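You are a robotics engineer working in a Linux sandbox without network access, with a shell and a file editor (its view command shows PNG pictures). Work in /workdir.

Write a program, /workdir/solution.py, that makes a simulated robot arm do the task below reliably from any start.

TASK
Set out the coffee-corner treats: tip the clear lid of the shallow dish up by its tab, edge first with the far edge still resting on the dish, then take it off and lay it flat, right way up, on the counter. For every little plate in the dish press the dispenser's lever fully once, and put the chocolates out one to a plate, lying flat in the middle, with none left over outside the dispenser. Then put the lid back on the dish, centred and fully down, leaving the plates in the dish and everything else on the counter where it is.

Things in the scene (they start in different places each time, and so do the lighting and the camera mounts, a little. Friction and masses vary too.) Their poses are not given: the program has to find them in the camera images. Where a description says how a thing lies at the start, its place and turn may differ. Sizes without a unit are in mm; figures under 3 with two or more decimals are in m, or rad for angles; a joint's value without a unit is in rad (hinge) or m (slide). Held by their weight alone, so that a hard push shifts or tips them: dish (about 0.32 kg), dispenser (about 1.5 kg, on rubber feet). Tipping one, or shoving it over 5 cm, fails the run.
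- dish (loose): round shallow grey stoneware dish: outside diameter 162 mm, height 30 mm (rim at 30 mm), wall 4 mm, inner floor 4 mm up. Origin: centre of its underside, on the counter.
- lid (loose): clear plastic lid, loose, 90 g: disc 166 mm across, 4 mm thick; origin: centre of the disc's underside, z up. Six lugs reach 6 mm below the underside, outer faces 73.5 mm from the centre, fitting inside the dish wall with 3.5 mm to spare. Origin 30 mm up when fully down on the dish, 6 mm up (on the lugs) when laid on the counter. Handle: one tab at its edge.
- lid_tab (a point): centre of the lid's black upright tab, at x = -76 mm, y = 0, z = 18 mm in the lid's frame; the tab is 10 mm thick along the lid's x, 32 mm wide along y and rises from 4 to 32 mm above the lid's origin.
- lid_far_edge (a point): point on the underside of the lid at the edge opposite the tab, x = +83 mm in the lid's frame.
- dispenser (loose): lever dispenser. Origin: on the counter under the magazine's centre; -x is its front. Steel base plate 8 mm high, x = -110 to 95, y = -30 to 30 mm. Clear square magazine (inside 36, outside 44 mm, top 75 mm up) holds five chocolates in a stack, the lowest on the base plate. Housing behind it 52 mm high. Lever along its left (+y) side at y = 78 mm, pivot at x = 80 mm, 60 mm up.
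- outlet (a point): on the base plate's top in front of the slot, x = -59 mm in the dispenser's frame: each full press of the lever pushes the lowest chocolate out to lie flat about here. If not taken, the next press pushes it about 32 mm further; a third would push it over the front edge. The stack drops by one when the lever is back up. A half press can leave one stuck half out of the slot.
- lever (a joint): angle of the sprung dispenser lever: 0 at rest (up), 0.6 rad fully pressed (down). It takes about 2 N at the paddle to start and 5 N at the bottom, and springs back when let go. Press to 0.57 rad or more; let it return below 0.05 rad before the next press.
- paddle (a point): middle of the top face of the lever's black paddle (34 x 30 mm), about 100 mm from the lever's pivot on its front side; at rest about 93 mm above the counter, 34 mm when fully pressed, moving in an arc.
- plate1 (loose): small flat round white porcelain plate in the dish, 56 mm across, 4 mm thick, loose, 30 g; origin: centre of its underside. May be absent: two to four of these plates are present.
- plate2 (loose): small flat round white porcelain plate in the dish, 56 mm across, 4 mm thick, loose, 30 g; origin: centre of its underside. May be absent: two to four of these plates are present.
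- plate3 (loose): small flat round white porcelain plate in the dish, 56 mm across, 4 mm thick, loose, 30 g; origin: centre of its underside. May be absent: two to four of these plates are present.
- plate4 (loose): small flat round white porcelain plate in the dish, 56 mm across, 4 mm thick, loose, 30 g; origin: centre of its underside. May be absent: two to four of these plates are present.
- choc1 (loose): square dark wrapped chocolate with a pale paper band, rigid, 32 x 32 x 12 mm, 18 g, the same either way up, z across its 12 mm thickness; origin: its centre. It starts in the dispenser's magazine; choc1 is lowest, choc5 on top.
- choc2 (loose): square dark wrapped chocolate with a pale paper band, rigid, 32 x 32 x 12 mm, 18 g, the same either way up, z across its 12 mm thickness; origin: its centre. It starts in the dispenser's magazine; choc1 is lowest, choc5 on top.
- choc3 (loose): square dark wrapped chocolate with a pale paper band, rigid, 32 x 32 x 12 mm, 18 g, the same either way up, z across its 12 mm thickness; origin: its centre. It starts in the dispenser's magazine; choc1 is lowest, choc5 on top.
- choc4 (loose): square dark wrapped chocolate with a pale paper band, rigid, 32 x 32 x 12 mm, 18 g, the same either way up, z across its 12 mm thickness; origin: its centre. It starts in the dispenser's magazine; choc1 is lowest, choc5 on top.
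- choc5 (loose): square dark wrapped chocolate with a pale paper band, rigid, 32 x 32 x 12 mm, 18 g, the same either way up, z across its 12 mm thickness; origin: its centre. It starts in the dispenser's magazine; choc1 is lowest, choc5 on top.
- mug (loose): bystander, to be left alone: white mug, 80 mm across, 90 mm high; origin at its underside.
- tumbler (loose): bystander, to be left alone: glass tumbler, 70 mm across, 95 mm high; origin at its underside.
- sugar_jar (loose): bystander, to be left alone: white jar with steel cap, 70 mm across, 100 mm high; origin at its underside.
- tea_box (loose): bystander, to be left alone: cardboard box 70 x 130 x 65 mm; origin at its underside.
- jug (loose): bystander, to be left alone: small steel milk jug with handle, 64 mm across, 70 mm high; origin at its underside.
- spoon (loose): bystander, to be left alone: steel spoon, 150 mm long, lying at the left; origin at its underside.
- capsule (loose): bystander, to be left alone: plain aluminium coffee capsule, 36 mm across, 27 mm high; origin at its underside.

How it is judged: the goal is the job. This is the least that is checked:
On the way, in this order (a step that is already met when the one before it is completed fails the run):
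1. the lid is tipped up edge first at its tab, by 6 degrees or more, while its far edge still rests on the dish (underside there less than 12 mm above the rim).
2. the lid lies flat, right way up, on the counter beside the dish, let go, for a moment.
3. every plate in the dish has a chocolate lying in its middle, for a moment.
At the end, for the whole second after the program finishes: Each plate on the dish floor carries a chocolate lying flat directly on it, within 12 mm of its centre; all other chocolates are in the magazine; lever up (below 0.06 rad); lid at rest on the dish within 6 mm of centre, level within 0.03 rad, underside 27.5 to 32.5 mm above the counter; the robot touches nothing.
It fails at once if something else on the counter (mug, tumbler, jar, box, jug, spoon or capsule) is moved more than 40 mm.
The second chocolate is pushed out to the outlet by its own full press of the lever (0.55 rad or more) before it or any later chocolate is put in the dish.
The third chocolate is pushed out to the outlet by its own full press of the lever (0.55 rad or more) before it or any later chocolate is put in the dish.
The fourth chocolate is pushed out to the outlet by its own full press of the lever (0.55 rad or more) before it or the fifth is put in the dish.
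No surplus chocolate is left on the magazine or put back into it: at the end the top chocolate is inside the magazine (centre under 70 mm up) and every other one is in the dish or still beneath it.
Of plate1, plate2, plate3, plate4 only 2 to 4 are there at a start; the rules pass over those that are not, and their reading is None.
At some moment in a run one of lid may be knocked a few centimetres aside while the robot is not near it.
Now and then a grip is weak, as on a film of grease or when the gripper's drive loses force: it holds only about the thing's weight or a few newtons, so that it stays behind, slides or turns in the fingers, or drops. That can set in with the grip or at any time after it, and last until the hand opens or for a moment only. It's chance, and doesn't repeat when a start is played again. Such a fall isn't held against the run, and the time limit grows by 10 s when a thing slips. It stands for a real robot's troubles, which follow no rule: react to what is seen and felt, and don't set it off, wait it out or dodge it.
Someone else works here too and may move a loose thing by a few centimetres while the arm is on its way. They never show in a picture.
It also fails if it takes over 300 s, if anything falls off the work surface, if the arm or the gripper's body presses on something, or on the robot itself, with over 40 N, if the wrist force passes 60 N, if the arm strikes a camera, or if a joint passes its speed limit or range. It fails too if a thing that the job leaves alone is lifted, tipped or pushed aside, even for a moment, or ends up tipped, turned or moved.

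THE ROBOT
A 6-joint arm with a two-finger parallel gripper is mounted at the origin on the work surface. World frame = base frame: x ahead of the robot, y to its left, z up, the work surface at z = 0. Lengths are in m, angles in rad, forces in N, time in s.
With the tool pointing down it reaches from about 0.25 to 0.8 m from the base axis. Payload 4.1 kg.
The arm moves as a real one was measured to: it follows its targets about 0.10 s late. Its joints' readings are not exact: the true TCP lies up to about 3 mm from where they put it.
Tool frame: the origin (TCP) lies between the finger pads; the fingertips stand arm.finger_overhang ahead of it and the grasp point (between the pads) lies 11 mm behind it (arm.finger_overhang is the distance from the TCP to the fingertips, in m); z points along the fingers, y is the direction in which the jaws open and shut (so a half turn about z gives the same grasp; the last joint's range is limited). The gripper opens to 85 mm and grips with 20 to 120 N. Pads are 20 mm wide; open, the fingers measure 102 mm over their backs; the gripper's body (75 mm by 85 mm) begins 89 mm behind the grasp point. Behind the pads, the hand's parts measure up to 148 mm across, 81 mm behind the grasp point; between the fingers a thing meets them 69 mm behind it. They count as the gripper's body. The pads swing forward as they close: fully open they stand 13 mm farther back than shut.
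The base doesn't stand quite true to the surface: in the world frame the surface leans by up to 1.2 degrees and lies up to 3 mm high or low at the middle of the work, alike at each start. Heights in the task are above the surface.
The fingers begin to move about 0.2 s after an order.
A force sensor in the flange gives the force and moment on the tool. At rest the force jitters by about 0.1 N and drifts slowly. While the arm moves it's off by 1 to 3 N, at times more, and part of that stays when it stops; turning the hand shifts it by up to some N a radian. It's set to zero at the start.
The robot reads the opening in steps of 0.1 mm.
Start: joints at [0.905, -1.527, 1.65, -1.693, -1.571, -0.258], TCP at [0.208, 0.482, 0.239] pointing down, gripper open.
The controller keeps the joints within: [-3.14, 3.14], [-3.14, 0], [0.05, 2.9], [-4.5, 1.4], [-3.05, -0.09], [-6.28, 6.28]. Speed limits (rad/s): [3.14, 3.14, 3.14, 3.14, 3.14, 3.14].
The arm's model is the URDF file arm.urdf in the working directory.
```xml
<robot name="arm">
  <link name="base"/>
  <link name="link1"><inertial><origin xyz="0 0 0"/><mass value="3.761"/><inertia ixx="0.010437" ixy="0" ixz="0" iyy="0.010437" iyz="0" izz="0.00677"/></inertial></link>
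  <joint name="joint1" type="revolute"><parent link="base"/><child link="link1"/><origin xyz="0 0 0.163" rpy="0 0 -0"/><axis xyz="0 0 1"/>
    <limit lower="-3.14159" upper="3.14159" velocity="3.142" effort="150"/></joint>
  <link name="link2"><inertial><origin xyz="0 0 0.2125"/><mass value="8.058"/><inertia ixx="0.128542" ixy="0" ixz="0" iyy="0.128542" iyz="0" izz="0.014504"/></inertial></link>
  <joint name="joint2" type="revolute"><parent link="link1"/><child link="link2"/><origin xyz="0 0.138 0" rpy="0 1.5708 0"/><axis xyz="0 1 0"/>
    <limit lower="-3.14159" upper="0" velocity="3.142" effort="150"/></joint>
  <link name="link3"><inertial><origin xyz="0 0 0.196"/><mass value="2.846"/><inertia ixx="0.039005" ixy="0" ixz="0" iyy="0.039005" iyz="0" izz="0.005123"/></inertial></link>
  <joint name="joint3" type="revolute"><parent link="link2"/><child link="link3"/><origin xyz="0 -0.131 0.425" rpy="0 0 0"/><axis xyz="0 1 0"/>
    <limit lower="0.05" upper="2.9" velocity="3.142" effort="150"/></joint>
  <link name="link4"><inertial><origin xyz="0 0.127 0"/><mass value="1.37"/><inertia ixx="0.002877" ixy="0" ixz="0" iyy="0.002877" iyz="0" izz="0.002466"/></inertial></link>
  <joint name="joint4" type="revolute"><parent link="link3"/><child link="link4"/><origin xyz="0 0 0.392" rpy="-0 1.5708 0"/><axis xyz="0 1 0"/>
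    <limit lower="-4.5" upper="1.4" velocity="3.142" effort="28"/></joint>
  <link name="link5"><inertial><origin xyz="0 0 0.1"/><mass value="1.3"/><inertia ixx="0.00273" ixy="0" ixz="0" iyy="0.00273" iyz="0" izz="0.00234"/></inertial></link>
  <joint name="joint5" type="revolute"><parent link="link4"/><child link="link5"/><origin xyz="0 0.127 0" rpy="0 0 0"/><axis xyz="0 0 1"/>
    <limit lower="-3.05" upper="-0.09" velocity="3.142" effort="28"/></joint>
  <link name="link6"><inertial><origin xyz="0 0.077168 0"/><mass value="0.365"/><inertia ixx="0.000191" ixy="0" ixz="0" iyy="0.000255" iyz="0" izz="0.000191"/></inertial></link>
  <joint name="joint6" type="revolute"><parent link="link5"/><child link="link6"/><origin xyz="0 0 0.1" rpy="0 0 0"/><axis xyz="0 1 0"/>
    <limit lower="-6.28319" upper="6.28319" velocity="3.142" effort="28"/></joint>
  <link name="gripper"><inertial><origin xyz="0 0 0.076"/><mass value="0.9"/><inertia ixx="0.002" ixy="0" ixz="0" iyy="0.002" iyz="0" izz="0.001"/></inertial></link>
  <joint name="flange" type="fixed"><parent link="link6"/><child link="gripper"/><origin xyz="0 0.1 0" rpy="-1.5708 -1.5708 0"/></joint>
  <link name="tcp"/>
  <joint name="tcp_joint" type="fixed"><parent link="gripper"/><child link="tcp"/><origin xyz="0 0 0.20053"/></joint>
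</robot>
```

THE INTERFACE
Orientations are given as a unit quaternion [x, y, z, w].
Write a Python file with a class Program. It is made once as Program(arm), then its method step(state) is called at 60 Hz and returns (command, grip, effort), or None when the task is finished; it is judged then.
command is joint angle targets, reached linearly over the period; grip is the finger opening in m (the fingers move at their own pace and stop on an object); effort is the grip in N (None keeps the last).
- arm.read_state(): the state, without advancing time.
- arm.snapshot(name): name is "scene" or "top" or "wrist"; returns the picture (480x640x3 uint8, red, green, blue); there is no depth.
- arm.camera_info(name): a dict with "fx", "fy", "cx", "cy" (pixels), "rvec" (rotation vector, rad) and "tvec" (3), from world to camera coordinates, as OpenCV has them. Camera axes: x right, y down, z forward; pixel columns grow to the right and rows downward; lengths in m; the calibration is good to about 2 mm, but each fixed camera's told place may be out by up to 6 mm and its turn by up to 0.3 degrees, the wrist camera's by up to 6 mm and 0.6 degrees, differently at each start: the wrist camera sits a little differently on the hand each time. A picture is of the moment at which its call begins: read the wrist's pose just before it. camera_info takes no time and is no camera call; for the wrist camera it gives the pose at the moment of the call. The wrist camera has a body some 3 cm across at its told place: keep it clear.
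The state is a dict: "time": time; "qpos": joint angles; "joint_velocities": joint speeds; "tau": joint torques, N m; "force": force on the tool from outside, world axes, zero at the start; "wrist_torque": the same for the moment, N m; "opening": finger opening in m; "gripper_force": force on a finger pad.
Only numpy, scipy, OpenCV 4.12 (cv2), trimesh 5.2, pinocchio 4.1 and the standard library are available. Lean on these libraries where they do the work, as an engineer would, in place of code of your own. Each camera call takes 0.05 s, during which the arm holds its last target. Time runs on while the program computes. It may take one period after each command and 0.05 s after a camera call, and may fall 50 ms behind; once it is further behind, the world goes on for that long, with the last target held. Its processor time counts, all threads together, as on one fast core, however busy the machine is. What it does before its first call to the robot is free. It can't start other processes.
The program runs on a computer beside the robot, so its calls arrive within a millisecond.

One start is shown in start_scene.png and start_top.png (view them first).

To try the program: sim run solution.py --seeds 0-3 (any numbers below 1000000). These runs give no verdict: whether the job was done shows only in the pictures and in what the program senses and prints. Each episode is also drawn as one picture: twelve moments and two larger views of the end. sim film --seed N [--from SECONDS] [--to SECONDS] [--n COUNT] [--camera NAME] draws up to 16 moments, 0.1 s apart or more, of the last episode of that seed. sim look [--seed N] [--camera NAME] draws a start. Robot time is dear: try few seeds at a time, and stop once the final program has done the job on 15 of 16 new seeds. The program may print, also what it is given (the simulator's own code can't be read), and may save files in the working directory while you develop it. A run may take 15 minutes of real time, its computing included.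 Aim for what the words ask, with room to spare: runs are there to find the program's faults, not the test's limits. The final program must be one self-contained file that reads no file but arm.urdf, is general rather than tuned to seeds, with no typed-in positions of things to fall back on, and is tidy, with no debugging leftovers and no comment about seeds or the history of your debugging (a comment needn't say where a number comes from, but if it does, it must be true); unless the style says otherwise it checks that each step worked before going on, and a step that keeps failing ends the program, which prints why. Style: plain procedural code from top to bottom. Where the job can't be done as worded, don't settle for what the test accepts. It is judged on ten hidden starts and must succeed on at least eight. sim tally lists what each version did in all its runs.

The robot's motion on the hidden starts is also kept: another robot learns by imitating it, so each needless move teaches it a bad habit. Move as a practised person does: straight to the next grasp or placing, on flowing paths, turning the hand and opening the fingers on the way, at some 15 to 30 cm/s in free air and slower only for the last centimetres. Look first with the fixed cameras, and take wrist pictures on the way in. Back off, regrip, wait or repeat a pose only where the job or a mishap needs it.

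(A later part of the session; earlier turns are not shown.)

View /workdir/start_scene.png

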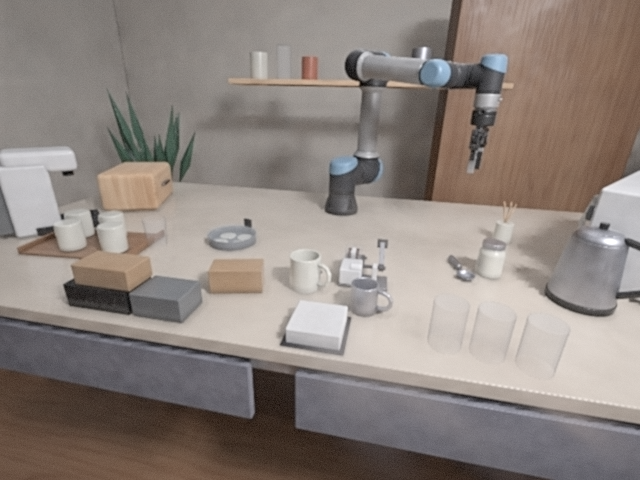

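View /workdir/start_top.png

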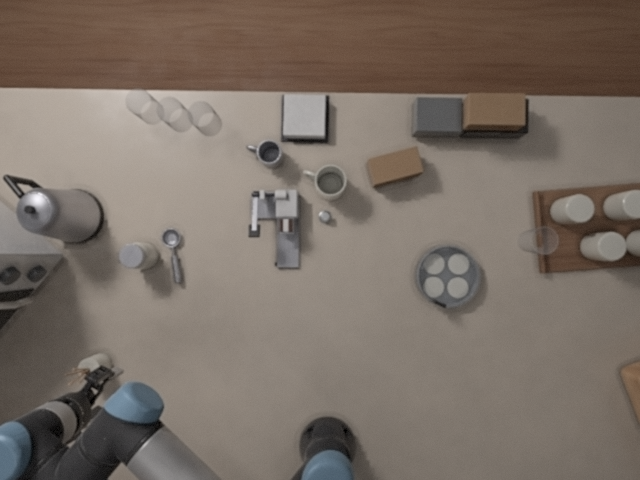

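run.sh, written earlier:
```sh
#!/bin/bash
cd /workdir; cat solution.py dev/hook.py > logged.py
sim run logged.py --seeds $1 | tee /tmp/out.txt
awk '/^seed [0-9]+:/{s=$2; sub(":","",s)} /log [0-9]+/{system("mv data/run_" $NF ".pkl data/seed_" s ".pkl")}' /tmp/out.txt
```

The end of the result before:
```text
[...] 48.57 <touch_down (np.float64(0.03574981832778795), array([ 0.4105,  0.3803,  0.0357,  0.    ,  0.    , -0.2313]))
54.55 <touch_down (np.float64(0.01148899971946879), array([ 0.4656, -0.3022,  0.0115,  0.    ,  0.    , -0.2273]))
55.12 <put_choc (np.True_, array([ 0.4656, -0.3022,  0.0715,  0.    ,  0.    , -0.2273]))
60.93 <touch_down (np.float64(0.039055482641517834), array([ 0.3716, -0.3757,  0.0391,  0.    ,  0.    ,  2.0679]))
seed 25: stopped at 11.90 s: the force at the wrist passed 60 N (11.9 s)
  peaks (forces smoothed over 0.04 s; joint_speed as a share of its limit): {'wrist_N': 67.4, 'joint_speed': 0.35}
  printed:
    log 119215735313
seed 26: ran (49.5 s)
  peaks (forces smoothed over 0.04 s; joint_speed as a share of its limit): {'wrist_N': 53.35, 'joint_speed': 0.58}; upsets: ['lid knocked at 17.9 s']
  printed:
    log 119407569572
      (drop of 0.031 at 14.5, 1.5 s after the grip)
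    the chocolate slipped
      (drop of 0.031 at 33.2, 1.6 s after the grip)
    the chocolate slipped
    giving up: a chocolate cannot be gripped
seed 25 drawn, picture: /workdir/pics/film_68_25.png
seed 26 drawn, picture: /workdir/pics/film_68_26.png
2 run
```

```bash
cd /workdir/dev && python show.py 25 7 13 | cut -c1-140; cp ../pics/w0.png ../pics/m2.png; python - <<'E'
from show import *
for r in load(25):
    if r[0]=='st' and 11<r[1]['time'] and round(r[1]['time']*60)%2==0: print(f"{r[1]['time']:.2f}",(r[3][:3]*1e3).round(1),r[3][5].round(2),np.round(r[1]['force'],1),round(r[1]['opening']*1e3,1),round(r[1]['gripper_force'],1))
E
python show.py 26 33 50 | cut -c1-140 | tail -70
```

View /workdir/pics/m2.png

View /workdir/pics/w0.png

```text
       see_dispenser [ 0.591  -0.3575  0.0011  0.      0.      0.1901] 0.63
8.18 <approach (True, array([ 0.5586, -0.2843,  0.123 ,  0.    ,  0.    ,  0.1901]))
8.18 >touch_down [0.036, 0.004, 0.02]
9.40 <touch_down (np.float64(0.036493302186822146), array([ 0.5586, -0.2843,  0.0365,  0.    ,  0.    ,  0.1901]))
9.63 <dispense (None, array([ 0.5586, -0.2843,  0.085 ,  0.    ,  0.    ,  0.1901]))
       see_choc [ 0.5328 -0.3671  0.014   0.      0.      0.1892] 0.52
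       see_choc [ 0.5327 -0.367   0.0139  0.      0.      0.1914] 0.69
       see_choc [ 0.5326 -0.3671  0.014   0.      0.      0.198 ] 0.52
       see_choc [ 0.5325 -0.367   0.0139  0.      0.      0.1967] 0.7
11.27 <approach (True, array([ 0.5325, -0.367 ,  0.088 ,  0.    ,  0.    , -1.3741]))
11.03 [ 537.9 -352.9  114. ] -1.09 [-0.5  0.7  0.3] 50.1 0.0
11.07 [ 537.2 -355.   114. ] -1.13 [ 0.2  1.1 -0. ] 50.1 0.0
11.10 [ 536.5 -357.2  114. ] -1.17 [-0.3  0.6  0. ] 50.1 0.0
11.13 [ 535.9 -359.2  114. ] -1.2 [0.  1.1 0.2] 50.1 0.0
11.17 [ 535.3 -361.1  114. ] -1.24 [0.2 1.2 1. ] 50.1 0.0
11.20 [ 534.8 -362.9  113.9] -1.27 [0.3 0.8 0.4] 50.1 0.0
11.27 [ 534.  -365.9  112.2] -1.32 [-0.4  0.7  0.3] 50.1 0.0
11.30 [ 533.7 -366.7  110.5] -1.34 [-0.1  1.2  2.4] 50.1 0.0
11.33 [ 533.7 -367.6  107.7] -1.36 [0.2 0.4 1.9] 50.1 0.0
11.37 [ 533.5 -368.2  103.7] -1.37 [0.8 0.8 1.9] 50.1 0.0
11.40 [ 533.3 -368.4   98.8] -1.37 [0.3 0.7 1.9] 50.1 0.0
11.43 [ 533.2 -368.4   93.6] -1.37 [0.1 0.6 0.8] 50.1 0.0
11.47 [ 533.  -368.2   88.3] -1.38 [-0.4  0.7  0.6] 50.1 0.0
11.50 [ 532.9 -367.9   83.1] -1.38 [0.1 0.2 1.1] 50.1 0.0
11.53 [ 532.8 -367.6   78. ] -1.38 [0.6 0.4 1.4] 50.1 0.0
11.57 [ 532.7 -367.4   72.9] -1.38 [ 0.4 -0.2  1. ] 50.1 0.0
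11.60 [ 532.6 -367.2   67.9] -1.37 [0.4 1.2 0.7] 50.1 0.0
11.63 [ 532.6 -367.2   62.9] -1.37 [0.2 1.  1.3] 50.1 0.0
11.67 [ 532.6 -367.1   57.9] -1.37 [0.5 0.9 0.6] 50.1 0.0
11.70 [ 532.6 -367.1   52.9] -1.37 [-0.1  0.8  1.3] 50.1 0.0
11.73 [ 532.6 -367.1   47.9] -1.37 [1.2 0.6 1.2] 50.1 0.0
11.77 [ 532.6 -367.1   42.9] -1.37 [-0.1  1.1  1.2] 50.1 0.0
11.80 [ 532.6 -367.1   37.9] -1.37 [0.3 1.1 1.1] 50.1 0.0
11.83 [ 532.6 -367.1   32.9] -1.37 [-0.3  1.   0.4] 50.1 0.0
11.87 [ 532.8 -367.2   28.3] -1.37 [-12.7  12.4  62.1] 50.1 32.8
       see_choc [ 0.4754  0.0515  0.0062  0.      0.     -0.1188] 0.42
       see_choc [ 0.4747  0.0514  0.006   0.      0.     -0.0842] 0.35
       see_choc [ 0.4754  0.0516  0.0064  0.      0.     -0.1184] 0.45
       see_choc [ 0.4753  0.0516  0.0062  0.      0.     -0.1065] 0.38
       see_choc [ 0.4749  0.0532  0.0065  0.      0.     -0.104 ] 0.87
       see_choc [ 0.4745  0.0532  0.0062  0.      0.     -0.1034] 0.86
       see_choc [ 0.4756  0.0511  0.0057  0.      0.     -0.0993] 0.4
       see_choc [ 0.4779  0.0509  0.0057  0.      0.     -0.0985] 0.43
35.28 <approach (False, array([ 0.4749,  0.0532,  0.053 ,  0.    ,  0.    , -0.104 ]))
       see_choc [ 0.4753  0.0537  0.006   0.      0.     -0.1038] 0.85
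       see_choc [ 0.4753  0.0538  0.0059  0.      0.     -0.1024] 0.85
       see_choc [ 0.4749  0.0538  0.0059  0.      0.     -0.1057] 0.81
       see_choc [ 0.4749  0.0539  0.0058  0.      0.     -0.1037] 0.82
36.32 <look_around (True, array([ 0.455 ,  0.0553,  0.2   ,  0.    ,  0.    , -0.104 ]))
       see_choc [ 0.4743  0.0535  0.0063  0.      0.     -0.1033] 0.85
       see_choc [ 0.4743  0.0536  0.0062  0.      0.     -0.1019] 0.85
       see_choc [ 0.474   0.0536  0.006   0.      0.     -0.1045] 0.78
       see_choc [ 0.4739  0.0537  0.0059  0.      0.     -0.1031] 0.78
37.35 <approach (True, array([ 0.4743,  0.0535,  0.053 ,  0.    ,  0.    , -0.1033]))
       see_choc [ 0.4735  0.0542  0.008   0.      0.     -0.1033] 0.63
       see_choc [ 0.4736  0.0541  0.0083  0.      0.     -0.1035] 0.73
       see_choc [ 0.4725  0.0544  0.0069  0.      0.     -0.1022] 0.68
       see_choc [ 0.4726  0.0544  0.0072  0.      0.     -0.1031] 0.71
39.02 <approach (True, array([ 0.4666,  0.0548,  0.053 ,  0.    ,  0.    , -0.1035]))
       see_choc [ 0.4753  0.0539  0.0084  0.      0.     -0.106 ] 0.65
       see_choc [ 0.4753  0.0539  0.0086  0.      0.     -0.1047] 0.8
       see_choc [ 0.4744  0.0542  0.0074  0.      0.     -0.1054] 0.64
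       see_choc [ 0.4746  0.0541  0.0078  0.      0.     -0.1057] 0.77
40.68 <approach (True, array([ 0.4823,  0.0531,  0.053 ,  0.    ,  0.    , -0.1047]))
       see_choc [ 0.4753  0.0768  0.0059  0.      0.     -0.1084] 0.68
       see_choc [ 0.4753  0.0768  0.0059  0.      0.     -0.1062] 0.38
       see_choc [ 0.4757  0.0767  0.0062  0.      0.     -0.1081] 0.71
       see_choc [ 0.4756  0.0767  0.0062  0.      0.     -0.1055] 0.39
       see_choc [ 0.4759  0.0539  0.0073  0.      0.     -0.1208] 0.61
       see_choc [ 0.4759  0.054   0.0071  0.      0.     -0.1159] 0.64
       see_choc [ 0.4735  0.0542  0.0071  0.      0.     -0.1057] 0.8
       see_choc [ 0.4735  0.0542  0.007   0.      0.     -0.1048] 0.81
       see_choc [ 0.4749  0.0539  0.0064  0.      0.     -0.1001] 0.46
       see_choc [ 0.475   0.0539  0.0063  0.      0.     -0.0992] 0.47
       see_choc [ 0.4739  0.054   0.0062  0.      0.     -0.0999] 0.45
       see_choc [ 0.474   0.054   0.0061  0.      0.     -0.0975] 0.46
       see_choc [ 0.4763  0.0535  0.0065  0.      0.     -0.1058] 0.87
       see_choc [ 0.4763  0.0536  0.0064  0.      0.     -0.1041] 0.86
       see_choc [ 0.475   0.0537  0.0063  0.      0.     -0.0992] 0.76
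       see_choc [ 0.475   0.0537  0.0062  0.      0.     -0.0976] 0.76
       see_choc [ 0.48    0.053   0.0061  0.      0.     -0.1094] 0.75
       see_choc [ 0.4799  0.0531  0.0059  0.      0.     -0.1067] 0.72
       see_choc [ 0.4802  0.053   0.0062  0.      0.     -0.1102] 0.75
       see_choc [ 0.4801  0.0531  0.006   0.      0.     -0.1088] 0.73
43.55 <approach (True, array([ 0.4871,  0.0522,  0.053 ,  0.    ,  0.    , -0.1102]))
       see_choc [ 0.4775  0.0536  0.0075  0.      0.     -0.1246] 0.58
       see_choc [ 0.4775  0.0537  0.0075  0.      0.     -0.1194] 0.67
       see_choc [ 0.4745  0.0539  0.0082  0.      0.     -0.1088] 0.76
       see_choc [ 0.4745  0.0539  0.0081  0.      0.     -0.1084] 0.83
       see_choc [ 0.4807  0.0567  0.007   0.      0.     -0.1326] 0.75
       see_choc [ 0.4807  0.0573  0.0063  0.      0.     -0.1289] 0.84
       see_choc [ 0.481   0.0568  0.0067  0.      0.     -0.1345] 0.7
       see_choc [ 0.4811  0.0573  0.006   0.      0.     -0.1285] 0.79
       see_choc [ 0.4811  0.0566  0.007   0.      0.     -0.1254] 0.7
       see_choc [ 0.4814  0.0566  0.0069  0.      0.     -0.1248] 0.7
       see_choc [ 0.4811  0.0573  0.0062  0.      0.     -0.1244] 0.8
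       see_choc [ 0.4816  0.0573  0.006   0.      0.     -0.1222] 0.79
46.78 <approach (True, array([ 0.4811,  0.0573,  0.053 ,  0.    ,  0.    , -1.6952]))
```

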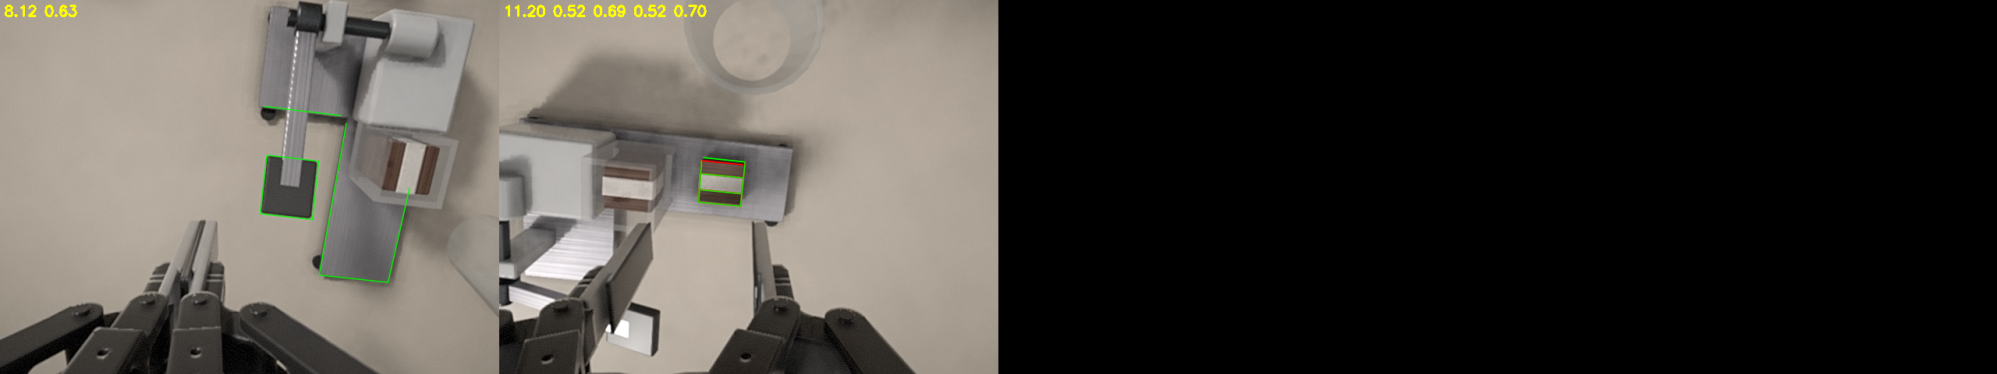

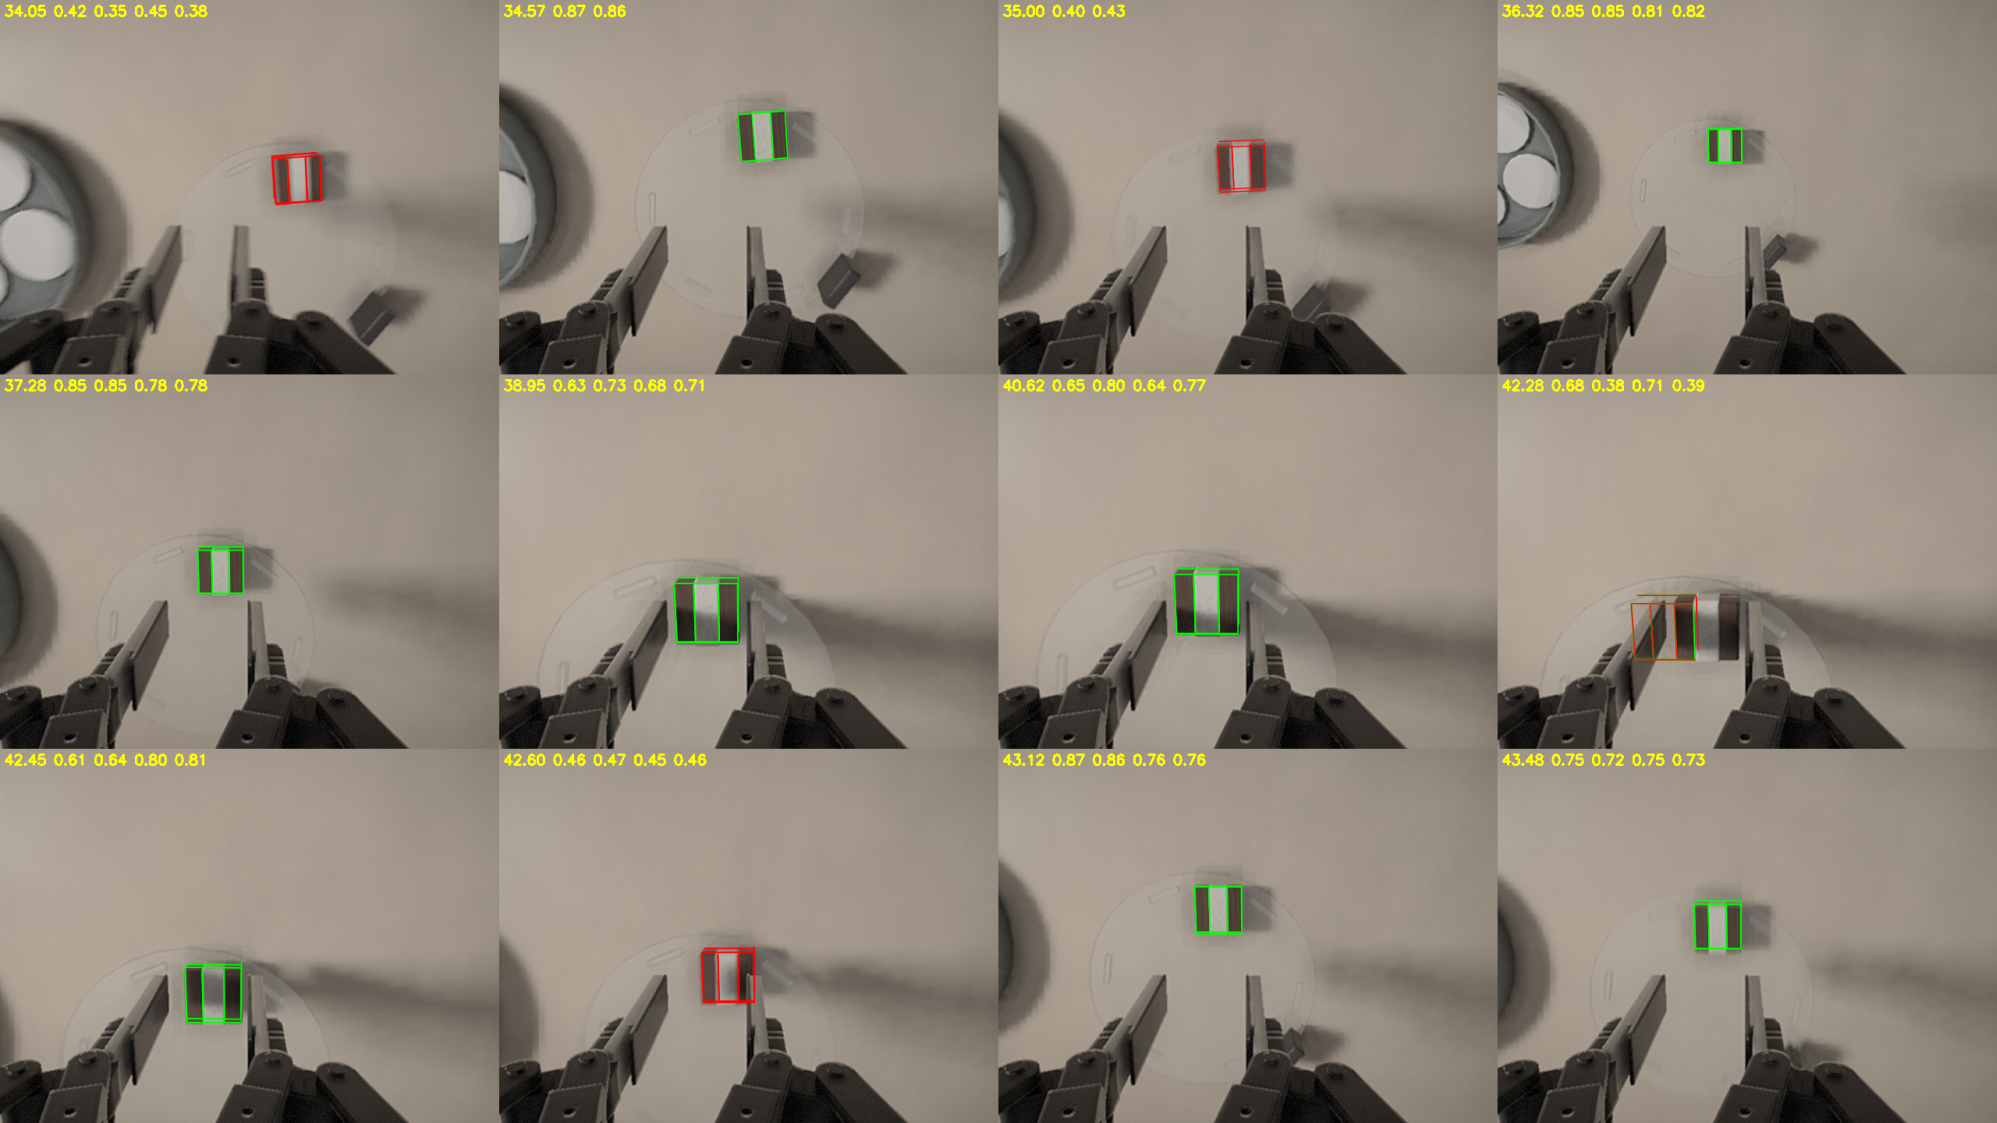

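```bash
cd /workdir/dev && cat > e1.py <<'E'
from ed import *
between('    parts = [box_mm((-22, 22), (-45, 45)','\n\n\n# ----','''    steps = [(11, half - 0.5, half + 8, 0), (11, half + 4, half + 14, 40), (14, half + 4, half + 20, 60),
             (22, half + 2, half + 32, 78), (22, 0, 80, 100)]
    return [box_mm((-width, width), (side * inner, side * outer), (tip + start, tip + max(start + 30, 90)))
            for width, inner, outer, start in steps for side in (-1, 1)]''')
rep('0.15, 0.1, 0.028 ','0.15, 0.1, 0.02 ')
between('def pick_choc','def put_choc','''def choose_grip(opening, failed):
    """The roomiest way to take a stray chocolate that has not failed yet, off centre if need be."""
    yaw = nearest_turn(scene.choc[5], robot.goal[5], np.pi / 2)
    hands = [compose(make_pose(*scene.choc[:3], yaw=yaw + turn), make_pose(x=shift, z=CHOC_GRIP_Z))
             for shift in (0, -0.007, 0.007, -0.014, 0.014) for turn in (0, -np.pi / 2, np.pi / 2)]
    untried = [hand for hand in hands
               if not any(apart(hand, old) < 0.003 and abs(np.sin(hand[5] - old[5])) < 0.3 for old in failed)]
    return roomy_pose(untried or hands, opening)


def pick_choc():
    """Take the loose chocolate by two opposite sides; at the outlet, by those that face away from the magazine."""
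    def aim():
        if astray:
            return choose_grip(opening, failed)
        yaw = nearest_turn(nearest_turn(scene.choc[5], scene.dispenser[5], np.pi / 2), robot.goal[5], np.pi)
        return make_pose(*scene.choc[:2], scene.choc[2] + CHOC_GRIP_Z, yaw=yaw)

    failed = []
    for _ in range(TRIES):
        astray = bool(failed) or apart(scene.choc, placed(scene.dispenser, OUTLET)) > 0.015
        robot.grip = opening = 0.04 if astray else 0.05
        if not (yield from approach(aim, see_choc, above=0.05)):
            yield from find_lost_choc()
            continue
        wary = astray or clearance(aim(), opening, obstacles()) < FINGER_ROOM
        yield from reach_down(scene.choc[2] + CHOC_GRIP_Z, wary)
        if robot.goal[2] < 0.015:       # all the way down, or stopped by something flat that the chocolate lies on
            if (yield from grasp(0.031, CHOC, make_pose(x=relative(robot.goal, scene.choc)[0], z=-CHOC_GRIP_Z))):
                return
            yield from release(opening)
        failed.append(robot.goal)
        yield from rise_to(scene.choc[2] + 0.05)
        yield from arrive()
    raise Failure("a chocolate cannot be gripped")


''')
rep('at the outlet, by those that face away from the magazine','at the outlet, with the jaws across the base plate')
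done()
E
python e1.py; python -m pyflakes ../solution.py; python t24.py 103 11 19 101 26 24;  python - <<'E'
from replay import *
P=pictures(load(25));p=P[-1][0];so.set_up_arm(Arm({'state':p[4]}));robot.arm=Arm({'state':P[1][0][4],**{q[0][1]:q[0][2:4] for q in P[:3]}});so.survey()
vars(scene).update(copy.deepcopy(p[7]))
for t in (0,-np.pi/2): print(so.clearance(so.compose(scene.dispenser,so.make_pose(-.059,0,.011,yaw=t)),.05,so.obstacles()))
C=[]
for s in S:
    so.set_up_arm(Arm(s));so.survey();C.append([so.clearance(so.compose(scene.dispenser,so.make_pose(-.059,0,.011)),.05,so.obstacles()),so.clearance(so.compose(scene.lid,so.make_pose(-.076,0,.009,yaw=np.pi/2)),.055,so.obstacles(False))])
print(np.round(np.array(C).T*1e3))
out=[]
for seed,t in ((26,38.95),(25,8.12),(24,60.15),(24,18.5),(24,20.1),(24,1.5)):
    P=pictures(load(seed));p=min(P,key=lambda p:abs(p[0][4]['time']-t))[0]
    robot.arm=Arm({'state':p[4],p[1]:p[2:4]});robot.camera_fix=p[6];robot.held=None;out.append(overlay(p[2],[],1,so.take_picture('wrist').seen))
save('m.png',mosaic(out,3))
E
```

View /workdir/pics/m.png

```text
103  | 3s True new[ 0.1  0.0] true x -0.3 | 27s True new[ 0.1  0.0] true x -0.7
11  | 2s True new[-0.1  0.0] true x -2.3 | 26s True new[ 4.7  0.1] true x 4.1
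19  | 3s True new[-0.1  0.1] true x -1.8 | 52s True new[-0.1  0.1] true x -4.5 | 56s True new[-13.6 -38.1] true x -0.3 | 59s True new[-0.1  0.1] true x -0.3
101  | 3s True new[ 0.1  0.1] true x -0.5 | 28s True new[ 0.1  0.0] true x -0.4
26  | 2s True new[ 0.1  0.1] true x 0.0
24  | 4s True new[ 0.1 -0.0] true x -0.7 | 57s True new[ 0.1  0.0] true x -0.3
0.006521036712207322
-0.007999999999999965
[[   7.    7.    7.    7.    7.    7.    7.    7.    7.    7.    7.    7.    7.    7.    7.    7.    7.    7.    7.    7.    7.    7.    7.    7.]
 [1000. 1000. 1000.  101. 1000.   42. 1000. 1000. 1000. 1000. 1000. 1000. 1000. 1000. 1000. 1000. 1000.   38. 1000. 1000. 1000. 1000. 1000.   -9.]]
Traceback (most recent call last):
  File "<stdin>", line 12, in <module>
  File "/workdir/solution.py", line 348, in take_picture
    state, info = robot.arm.read_state(), robot.arm.camera_info(camera)
                                          ~~~~~~~~~~~~~~~~~~~~~^^^^^^^^
  File "/workdir/dev/off.py", line 9, in camera_info
    def camera_info(s,n): return s.d[n][1]
                                 ~~~^^^
KeyError: 'wrist'
```

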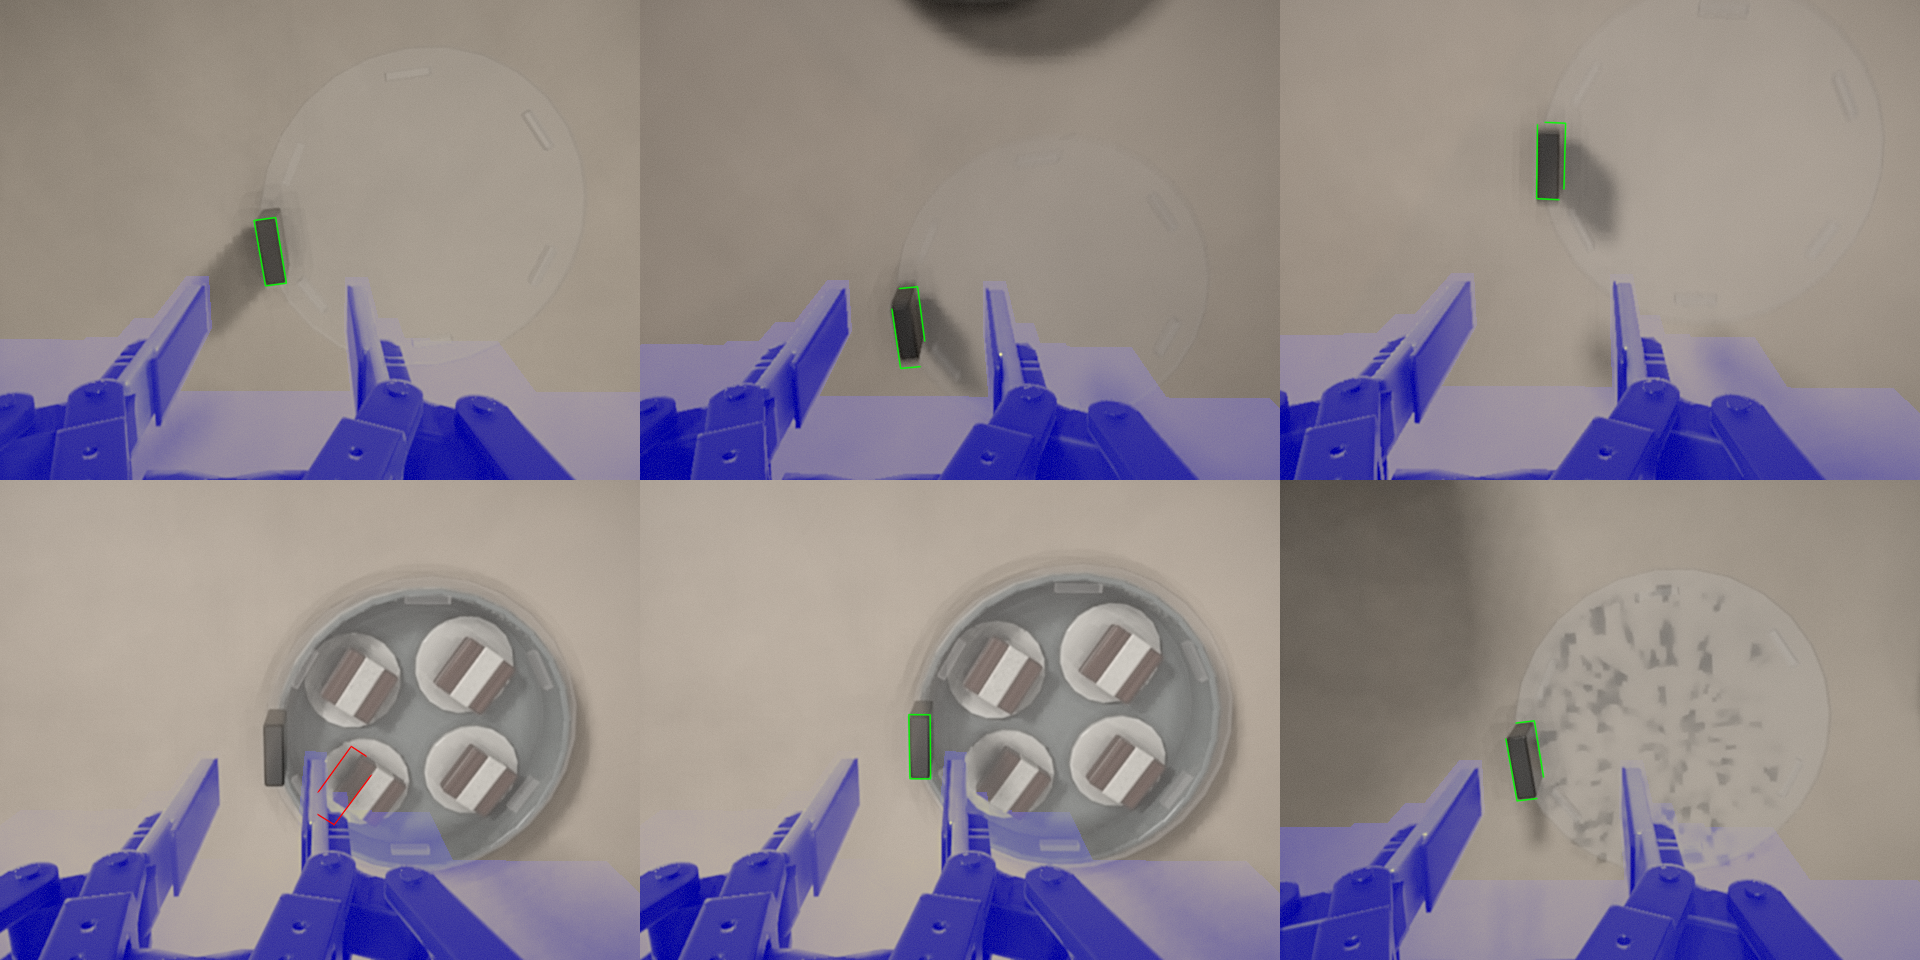

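```bash
cd /workdir/dev && cat > e1.py <<'E'
from ed import *
rep('''(14, half + 4, half + 20, 60),
             (22, half + 2, half + 32, 78), (22, 0, 80, 100)]''','''(14, half + 4, half + 20, 60),
             (14, half + 4, half + 32, 78), (22, 0, 80, 100)]''')
rep('''    """Find the clear lid by its black tab."""
''','''    """Find the clear lid by its black tab."""
    view = hiding(view, [placed(choc, CHOC) for choc in served_chocs() if apart(choc, scene.dish) < 0.05])
''' if False else '''    """Find the clear lid by its black tab."""
''')
between('    for lid in guesses + [scene.lid]:','def fit_held_lid','''    tab, agreement = None, 0.6
    for lid in guesses + [scene.lid]:
        fit = fit_block(view, -view.light, 0.1, TAB - [TAB_X, 0, 0], compose(lid, make_pose(x=TAB_X)),
                        [0.005, 0.005, 0.0005, 0, 0, 0.12], (12, 6, 3, 2))
        if fit[1] > agreement and not is_chocolate(view, fit[0]):
            tab, agreement = fit
        if agreement > 0.8:
            break
    if tab is not None:
        scene.lid = resting_lid(compose(tab, make_pose(x=-TAB_X)))
    return tab is not None


''')
done()
E
python - <<'E'
from replay import *
for seed,t in ((19,56),(103,27),(11,26),(24,57),(21,48.5),(13,49)):
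    P=pictures(load(seed));so.set_up_arm(Arm({'state':P[0][0][4]}));p=[p for p,f in P if p[4]['time']>t-.5 and p[1]=='wrist' and not p[5]][0]
    robot.arm=Arm({'state':p[4],p[1]:p[2:4]});robot.camera_fix=p[6];vars(scene).update(copy.deepcopy(p[7]));v=so.take_picture('wrist')
    for q in [x for x in so.served_chocs()]: print(np.round(so.sample(v.red,so.project(v,so.placed(q,so.box_mm((-8,0,8),(-11,11),(6,))))[None]).mean(),3),end=' ')
    FITS.clear();so.see_lid(v);print('| tab',so.sample(v.red,so.project(v,so.placed(scene.lid,so.box_mm((-76,),(-8,0,8),(32,))))[None]).mean(),[round(float(f[3][1]),2) for f in FITS])
E
```

```text
0.098 0.11 0.063 0.101 | tab 0.07901519 [0.62, 0.0, 0.51, 0.0]
0.205 0.208 | tab 0.042580146 [0.62, 0.61]
0.111 0.107 | tab 0.024615178 [0.95, 0.92, 0.93, 0.9]
0.0 0.0 0.172 0.091 | tab 0.020596182 [0.95]
0.122 0.109 0.124 0.116 | tab 0.034671575 [0.98]
0.105 0.109 0.104 0.102 | tab 0.024037922 [0.93, 0.61, 0.96]
```

```bash
cd /workdir/dev && cat > e1.py <<'E'
from ed import *
rep('''(14, half + 4, half + 20, 60),
             (22, half + 2, half + 32, 78), (22, 0, 80, 100)]''','''(14, half + 4, half + 20, 60),
             (14, half + 4, half + 32, 78), (22, 0, 80, 100)]''')
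between('    for lid in guesses + [scene.lid]:','def fit_held_lid','''    tab, agreement = None, 0.6
    for lid in guesses + [scene.lid]:
        fit = fit_block(view, -view.light, 0.1, TAB - [TAB_X, 0, 0], compose(lid, make_pose(x=TAB_X)),
                        [0.005, 0.005, 0.0005, 0, 0, 0.12], (12, 6, 3, 2))
        if fit[1] > agreement:
            tab, agreement = fit
        if agreement > 0.8:
            break
    if tab is not None:
        scene.lid = resting_lid(compose(tab, make_pose(x=-TAB_X)))
    return tab is not None


''')
done()
E
python e1.py; python -m pyflakes ../solution.py; python t24.py 103 11 19 101 26 24 4 5 6 7 9 10 12 13 14 15 16 17 18 20 21 22 23; python t23.py 103 14 21 24 19 18 22 101 | grep end; ./run.sh 25
```

View /workdir/pics/m.png

```text
103  | 3s True new[ 0.1  0.0] true x -0.3 | 27s True new[ 0.1  0.0] true x -0.7
11  | 2s True new[-0.1  0.0] true x -2.3 | 26s True new[ 4.7  0.1] true x 4.1
19  | 3s True new[-0.1  0.1] true x -1.8 | 52s True new[-0.1  0.1] true x -4.5 | 56s True new[-0.0  0.1] true x -0.3 | 59s True new[-0.1  0.1] true x -0.3
101  | 3s True new[ 0.1  0.1] true x -0.5 | 28s True new[ 0.1  0.0] true x -0.4
26  | 2s True new[ 0.1  0.1] true x 0.0
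24  | 4s True new[ 0.1 -0.0] true x -0.7 | 57s True new[ 0.1  0.0] true x -0.3
4  | 2s True new[-0.3  0.1] true x -1.4 | 39s True new[ 1.0  0.0] true x 0.3
5  | 3s True new[-0.0  0.1] true x -0.7 | 40s True new[-0.0  0.1] true x -1.2
6  | 2s True new[-0.3  0.1] true x -1.3 | 36s True new[-0.5 -0.0] true x -0.8
7  | 3s True new[-0.2  0.2] true x -0.8 | 44s True new[-0.2  0.0] true x 0.7
9  | 3s True new[ 0.0  0.1] true x -0.8 | 27s True new[ 0.0  0.2] true x -0.5
10  | 2s True new[-0.1  0.2] true x -1.1 | 32s True new[-0.0  0.1] true x -0.3
12  | 3s True new[-0.0  0.1] true x -0.6 | 45s True new[-0.0  0.2] true x -0.4
13  | 3s True new[ 0.0  0.1] true x -1.2 | 44s True new[-0.0  0.1] true x -0.7
14  | 3s True new[ 0.1 -0.0] true x -0.4 | 37s True new[ 0.1  0.0] true x -0.2
15  | 5s True new[-0.3  0.2] true x -1.1 | 7s True new[-0.3  0.1] true x -0.7 | 10s True new[-0.3  0.1] true x -0.7 | 14s True new[-0.3  0.1] true x 0.0 | 42s True new[-0.3  0.2] true x -1.0
16  | 3s True new[ 0.0  0.1] true x -0.3 | 43s True new[ 0.0  0.2] true x -0.5
17  | 2s True new[-0.2  0.1] true x -1.3 | 27s True new[-0.1  0.1] true x -1.2
18  | 3s True new[ 0.1  0.1] true x -0.2 | 34s True new[ 0.1  0.1] true x -0.9 | 40s True new[ 0.2 -0.0] true x 0.0 | 44s True new[ 0.1  0.1] true x -0.1
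20  | 3s True new[ 0.0  0.1] true x -0.3 | 45s True new[ 0.0  0.2] true x -0.4
21  | 1s True new[-0.0  0.1] true x -0.8 | 45s True new[ 0.1  0.1] true x -0.4
22  | 3s True new[ 0.1  0.0] true x -0.9 | 7s True new[ 1.2  0.1] true x 0.8 | 10s True new[ 0.1  0.0] true x -0.9 | 14s True new[ 0.1  0.1] true x -0.3 | 18s True new[ 0.1  0.1] true x -0.8 | 53s True new[ 0.2  0.1] true x -0.7
23  | 1s True new[-0.1  0.0] true x -1.1 | 65s True new[-0.2  0.1] true x -0.5
  end True [-0.5  0.1  0.2] 0.99
  end True [-1.0 -0.1 -0.4] 0.97
  end True [ 0.4 -0.1  0.1] 0.97
  end True [-0.3 -0.1 -0.1] 1.0
  end False [ 0.4  3.9 -2.0] 0.66
  end False [-0.1  2.3  3.6] 0.91
  end True [-1.4 -0.3  1.3] 0.98
  end False [-5.0  0.6  3.8] 0.88
  end False [ 1.7  0.8 -1.5] 0.55
  end True [-0.1  1.0  0.3] 0.97
  end True [-0.7  0.6  0.2] 1.0
  end True [ 0.6 -0.3  0.4] 0.99
seed 25: ran (32.9 s)
  peaks (forces smoothed over 0.04 s; joint_speed as a share of its limit): {'wrist_N': 13.52, 'joint_speed': 0.63}
  printed:
    log 430770368572
    done: 2 plates served
seed 25 drawn, picture: /workdir/pics/film_69_25.png
1 run
```

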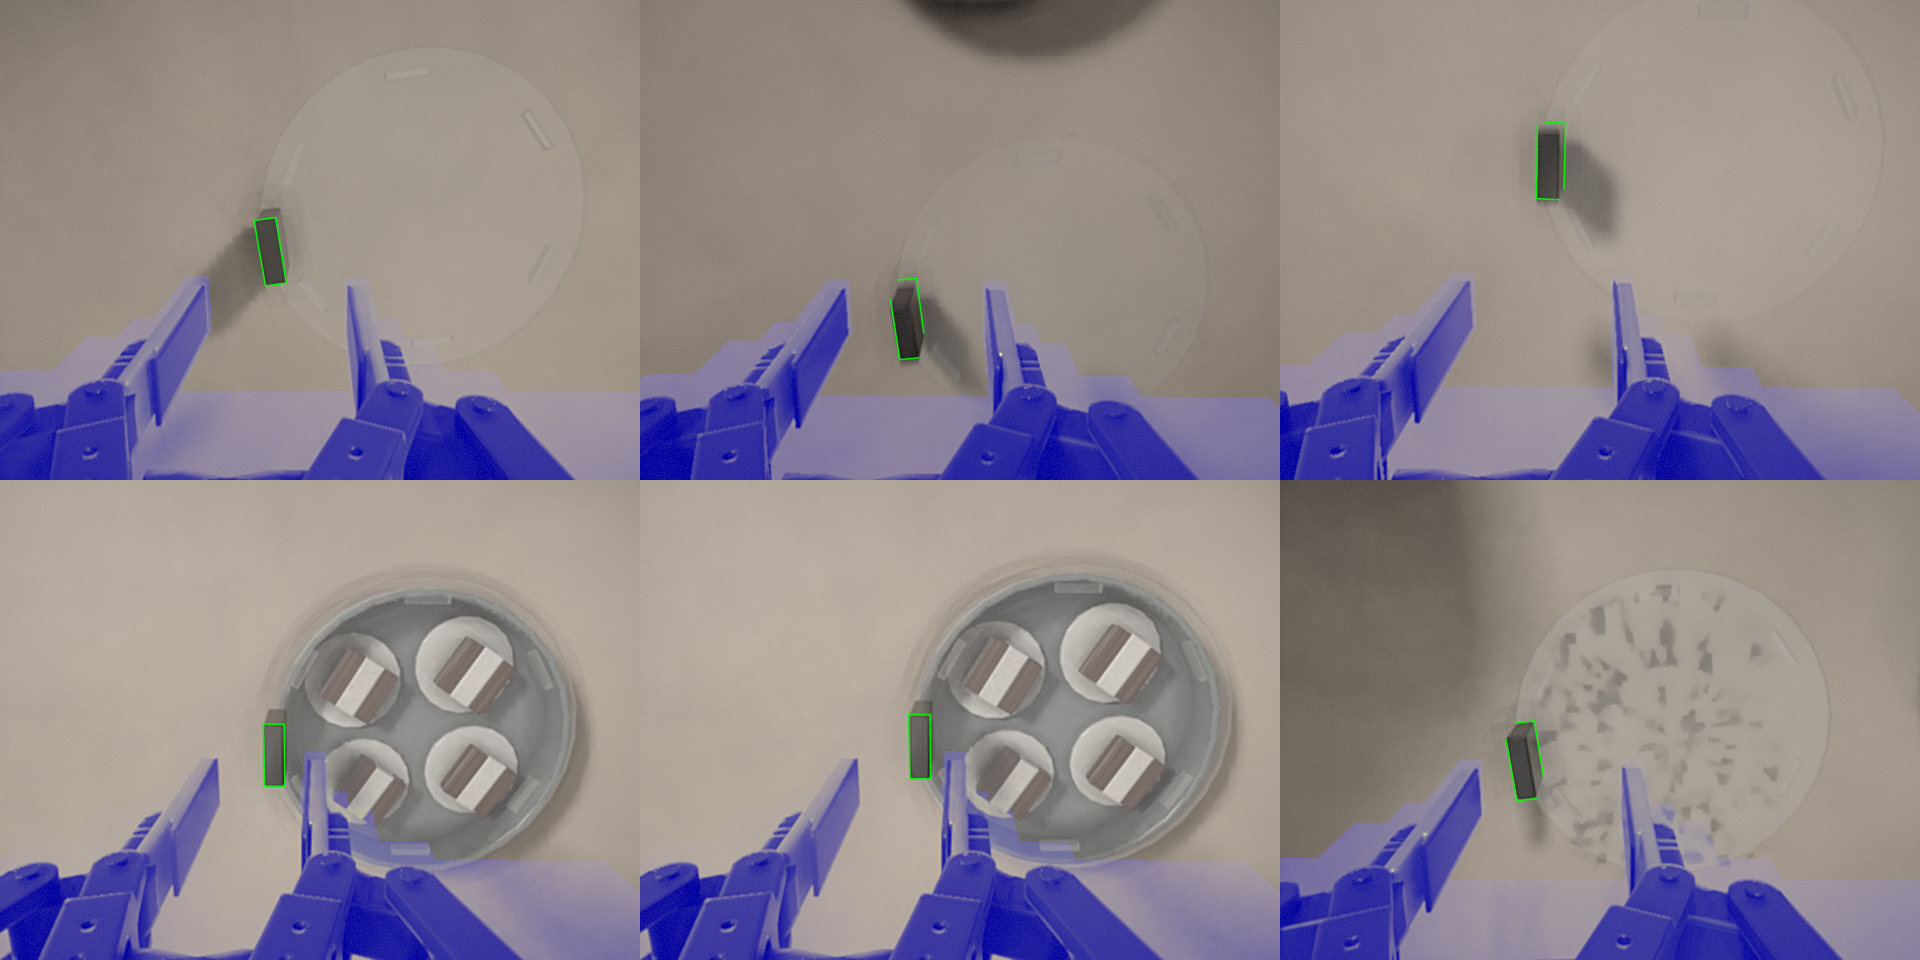

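```bash
cd /workdir/dev && cat > e1.py <<'E'
from ed import *
rep('return agreement > 0.55 and apart(lid, seat)','return agreement > 0.72 and apart(lid, seat)')
done()
E
python e1.py; for s in 24 21 23 20 14 25; do python replay.py $s | grep -o "choc [TF].*" | sed 's/choc \(.\).*\] \[/\1[/' | python -c "
import sys
print([(l[0],max(eval(l[1:]) or [0])) for l in sys.stdin])"; done
(cat ../solution.py hook.py; cat <<'E'

_P2 = Program
class Program(_P2):
    since = None; until = -1; n = 0
    def step(s, st):
        r = _P2.step(s, st); t = st["time"]
        if r is None: return r
        if robot.held and robot.held.width > .02:
            if s.since is None: s.since = t; s.n += 1
            if s.n in (1, 3, 4) and s.until < s.since and t > s.since + {1: 1.5, 3: 1.6, 4: 99}[s.n]:
                print("  (drop)", round(t, 1)); s.until = t + .15
        else: s.since = None
        return (r[0], .037, r[2]) if t < s.until else r
E
) > ../faulty.py; cd ..; sim run faulty.py --seeds 26 | tee /tmp/out.txt; awk '/^seed [0-9]+:/{s=$2; sub(":","",s)} /log [0-9]+/{system("mv data/run_" $NF ".pkl data/seed_" s ".pkl")}' /tmp/out.txt; cd dev; python show.py 26 13 45 | grep -v "^   *\(see_\|fit\|tab\|lid_\)" | cut -c1-120
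```

```text
[('T', 0.84), ('T', 0.66), ('T', 0.85), ('T', 0.61), ('T', 0.86), ('T', 0.7), ('T', 0.85), ('T', 0.67)]
[('T', 0.86), ('T', 0.63), ('T', 0.82), ('T', 0.61), ('T', 0.88), ('T', 0.77), ('T', 0.79), ('T', 0.82)]
[('T', 0.84), ('T', 0.55), ('T', 0.66), ('T', 0.83), ('T', 0.7), ('T', 0.65), ('T', 0.83), ('T', 0.71), ('T', 0.68), ('T', 0.8), ('T', 0.67)]
[('T', 0.8), ('T', 0.73), ('T', 0.83), ('T', 0.72), ('T', 0.81), ('T', 0.72), ('T', 0.8), ('T', 0.78)]
[('T', 0.86), ('T', 0.77), ('T', 0.82), ('T', 0.84), ('T', 0.84), ('T', 0.82)]
[('T', 0.82), ('T', 0.66), ('T', 0.83), ('T', 0.77)]
seed 26: ran (69.37 s)
  peaks (forces smoothed over 0.04 s; joint_speed as a share of its limit): {'wrist_N': 16.11, 'joint_speed': 0.61}; upsets: ['lid knocked at 17.9 s']
  printed:
    log 555923751183
      (drop) 14.6
    the chocolate slipped
      (drop) 32.3
    the chocolate slipped
    done: 4 plates served
seed 26 drawn, picture: /workdir/pics/film_70_26.png
1 run
13.08 <grasp (True, array([ 0.5224, -0.2728,  0.011 ,  0.    ,  0.    , -0.195 ]))
13.08 <pick_choc (None, array([ 0.5224, -0.2728,  0.011 ,  0.    ,  0.    , -0.195 ]))
16.67 <approach (False, array([ 0.5066,  0.0504,  0.053 ,  0.    ,  0.    , -0.048 ]))
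17.70 <look_around (True, array([ 0.4867,  0.0513,  0.2   ,  0.    ,  0.    , -0.048 ]))
19.27 <approach (True, array([ 0.5188,  0.0449,  0.053 ,  0.    ,  0.    , -0.5408]))
21.60 <grasp (True, array([ 0.5188,  0.0449,  0.003 ,  0.    ,  0.    , -0.5408]))
21.60 <pick_choc (None, array([ 0.5188,  0.0449,  0.003 ,  0.    ,  0.    , -0.5408]))
22.80 <approach (True, array([ 0.5037,  0.3282,  0.056 ,  0.    ,  0.    , -0.5408]))
22.80 >touch_down [np.float64(0.011), 0.002, 0.01]
23.90 <touch_down (np.float64(0.010837158592809225), array([ 0.5037,  0.3282,  0.0108,  0.    ,  0.    , -0.5408]))
24.47 <put_choc (np.True_, array([ 0.5037,  0.3282,  0.0708,  0.    ,  0.    , -0.5408]))
26.63 <approach (True, array([ 0.5752, -0.2055,  0.123 ,  0.    ,  0.    , -0.1747]))
26.63 >touch_down [0.036, 0.004, 0.02]
27.87 <touch_down (np.float64(0.036272094390711815), array([ 0.5752, -0.2055,  0.0363,  0.    ,  0.    , -0.1747]))
28.10 <dispense (None, array([ 0.5752, -0.2055,  0.085 ,  0.    ,  0.    , -0.1747]))
29.65 <approach (True, array([ 0.5219, -0.2726,  0.0841,  0.    ,  0.    , -0.1892]))
30.68 <grasp (True, array([ 0.5219, -0.2726,  0.011 ,  0.    ,  0.    , -0.1892]))
30.68 <pick_choc (None, array([ 0.5219, -0.2726,  0.011 ,  0.    ,  0.    , -0.1892]))
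34.33 <approach (False, array([ 0.4691,  0.0758,  0.053 ,  0.    ,  0.    , -0.1179]))
35.37 <look_around (True, array([ 0.4492,  0.0781,  0.2   ,  0.    ,  0.    , -0.1179]))
36.40 <approach (True, array([ 0.4689,  0.0761,  0.053 ,  0.    ,  0.    , -0.1208]))
38.53 <grasp (True, array([ 0.4689,  0.0761,  0.01  , -0.    , -0.0001, -0.1208]))
38.53 <pick_choc (None, array([ 0.4689,  0.0761,  0.01  , -0.    , -0.0001, -0.1208]))
39.58 <approach (True, array([ 0.4424,  0.3165,  0.056 ,  0.    ,  0.    , -0.1208]))
39.58 >touch_down [np.float64(0.011), 0.002, 0.01]
40.97 <touch_down (None, array([ 0.4424,  0.3165,  0.009 ,  0.    ,  0.    , -0.1208]))
41.53 <put_choc (np.True_, array([ 0.4424,  0.3165,  0.069 ,  0.    ,  0.    , -0.1208]))
43.70 <approach (True, array([ 0.5756, -0.2036,  0.123 ,  0.    ,  0.    , -0.1712]))
43.70 >touch_down [0.036, 0.004, 0.02]
44.93 <touch_down (np.float64(0.03625822610802842), array([ 0.5756, -0.2036,  0.0363,  0.    ,  0.    , -0.1712]))
```

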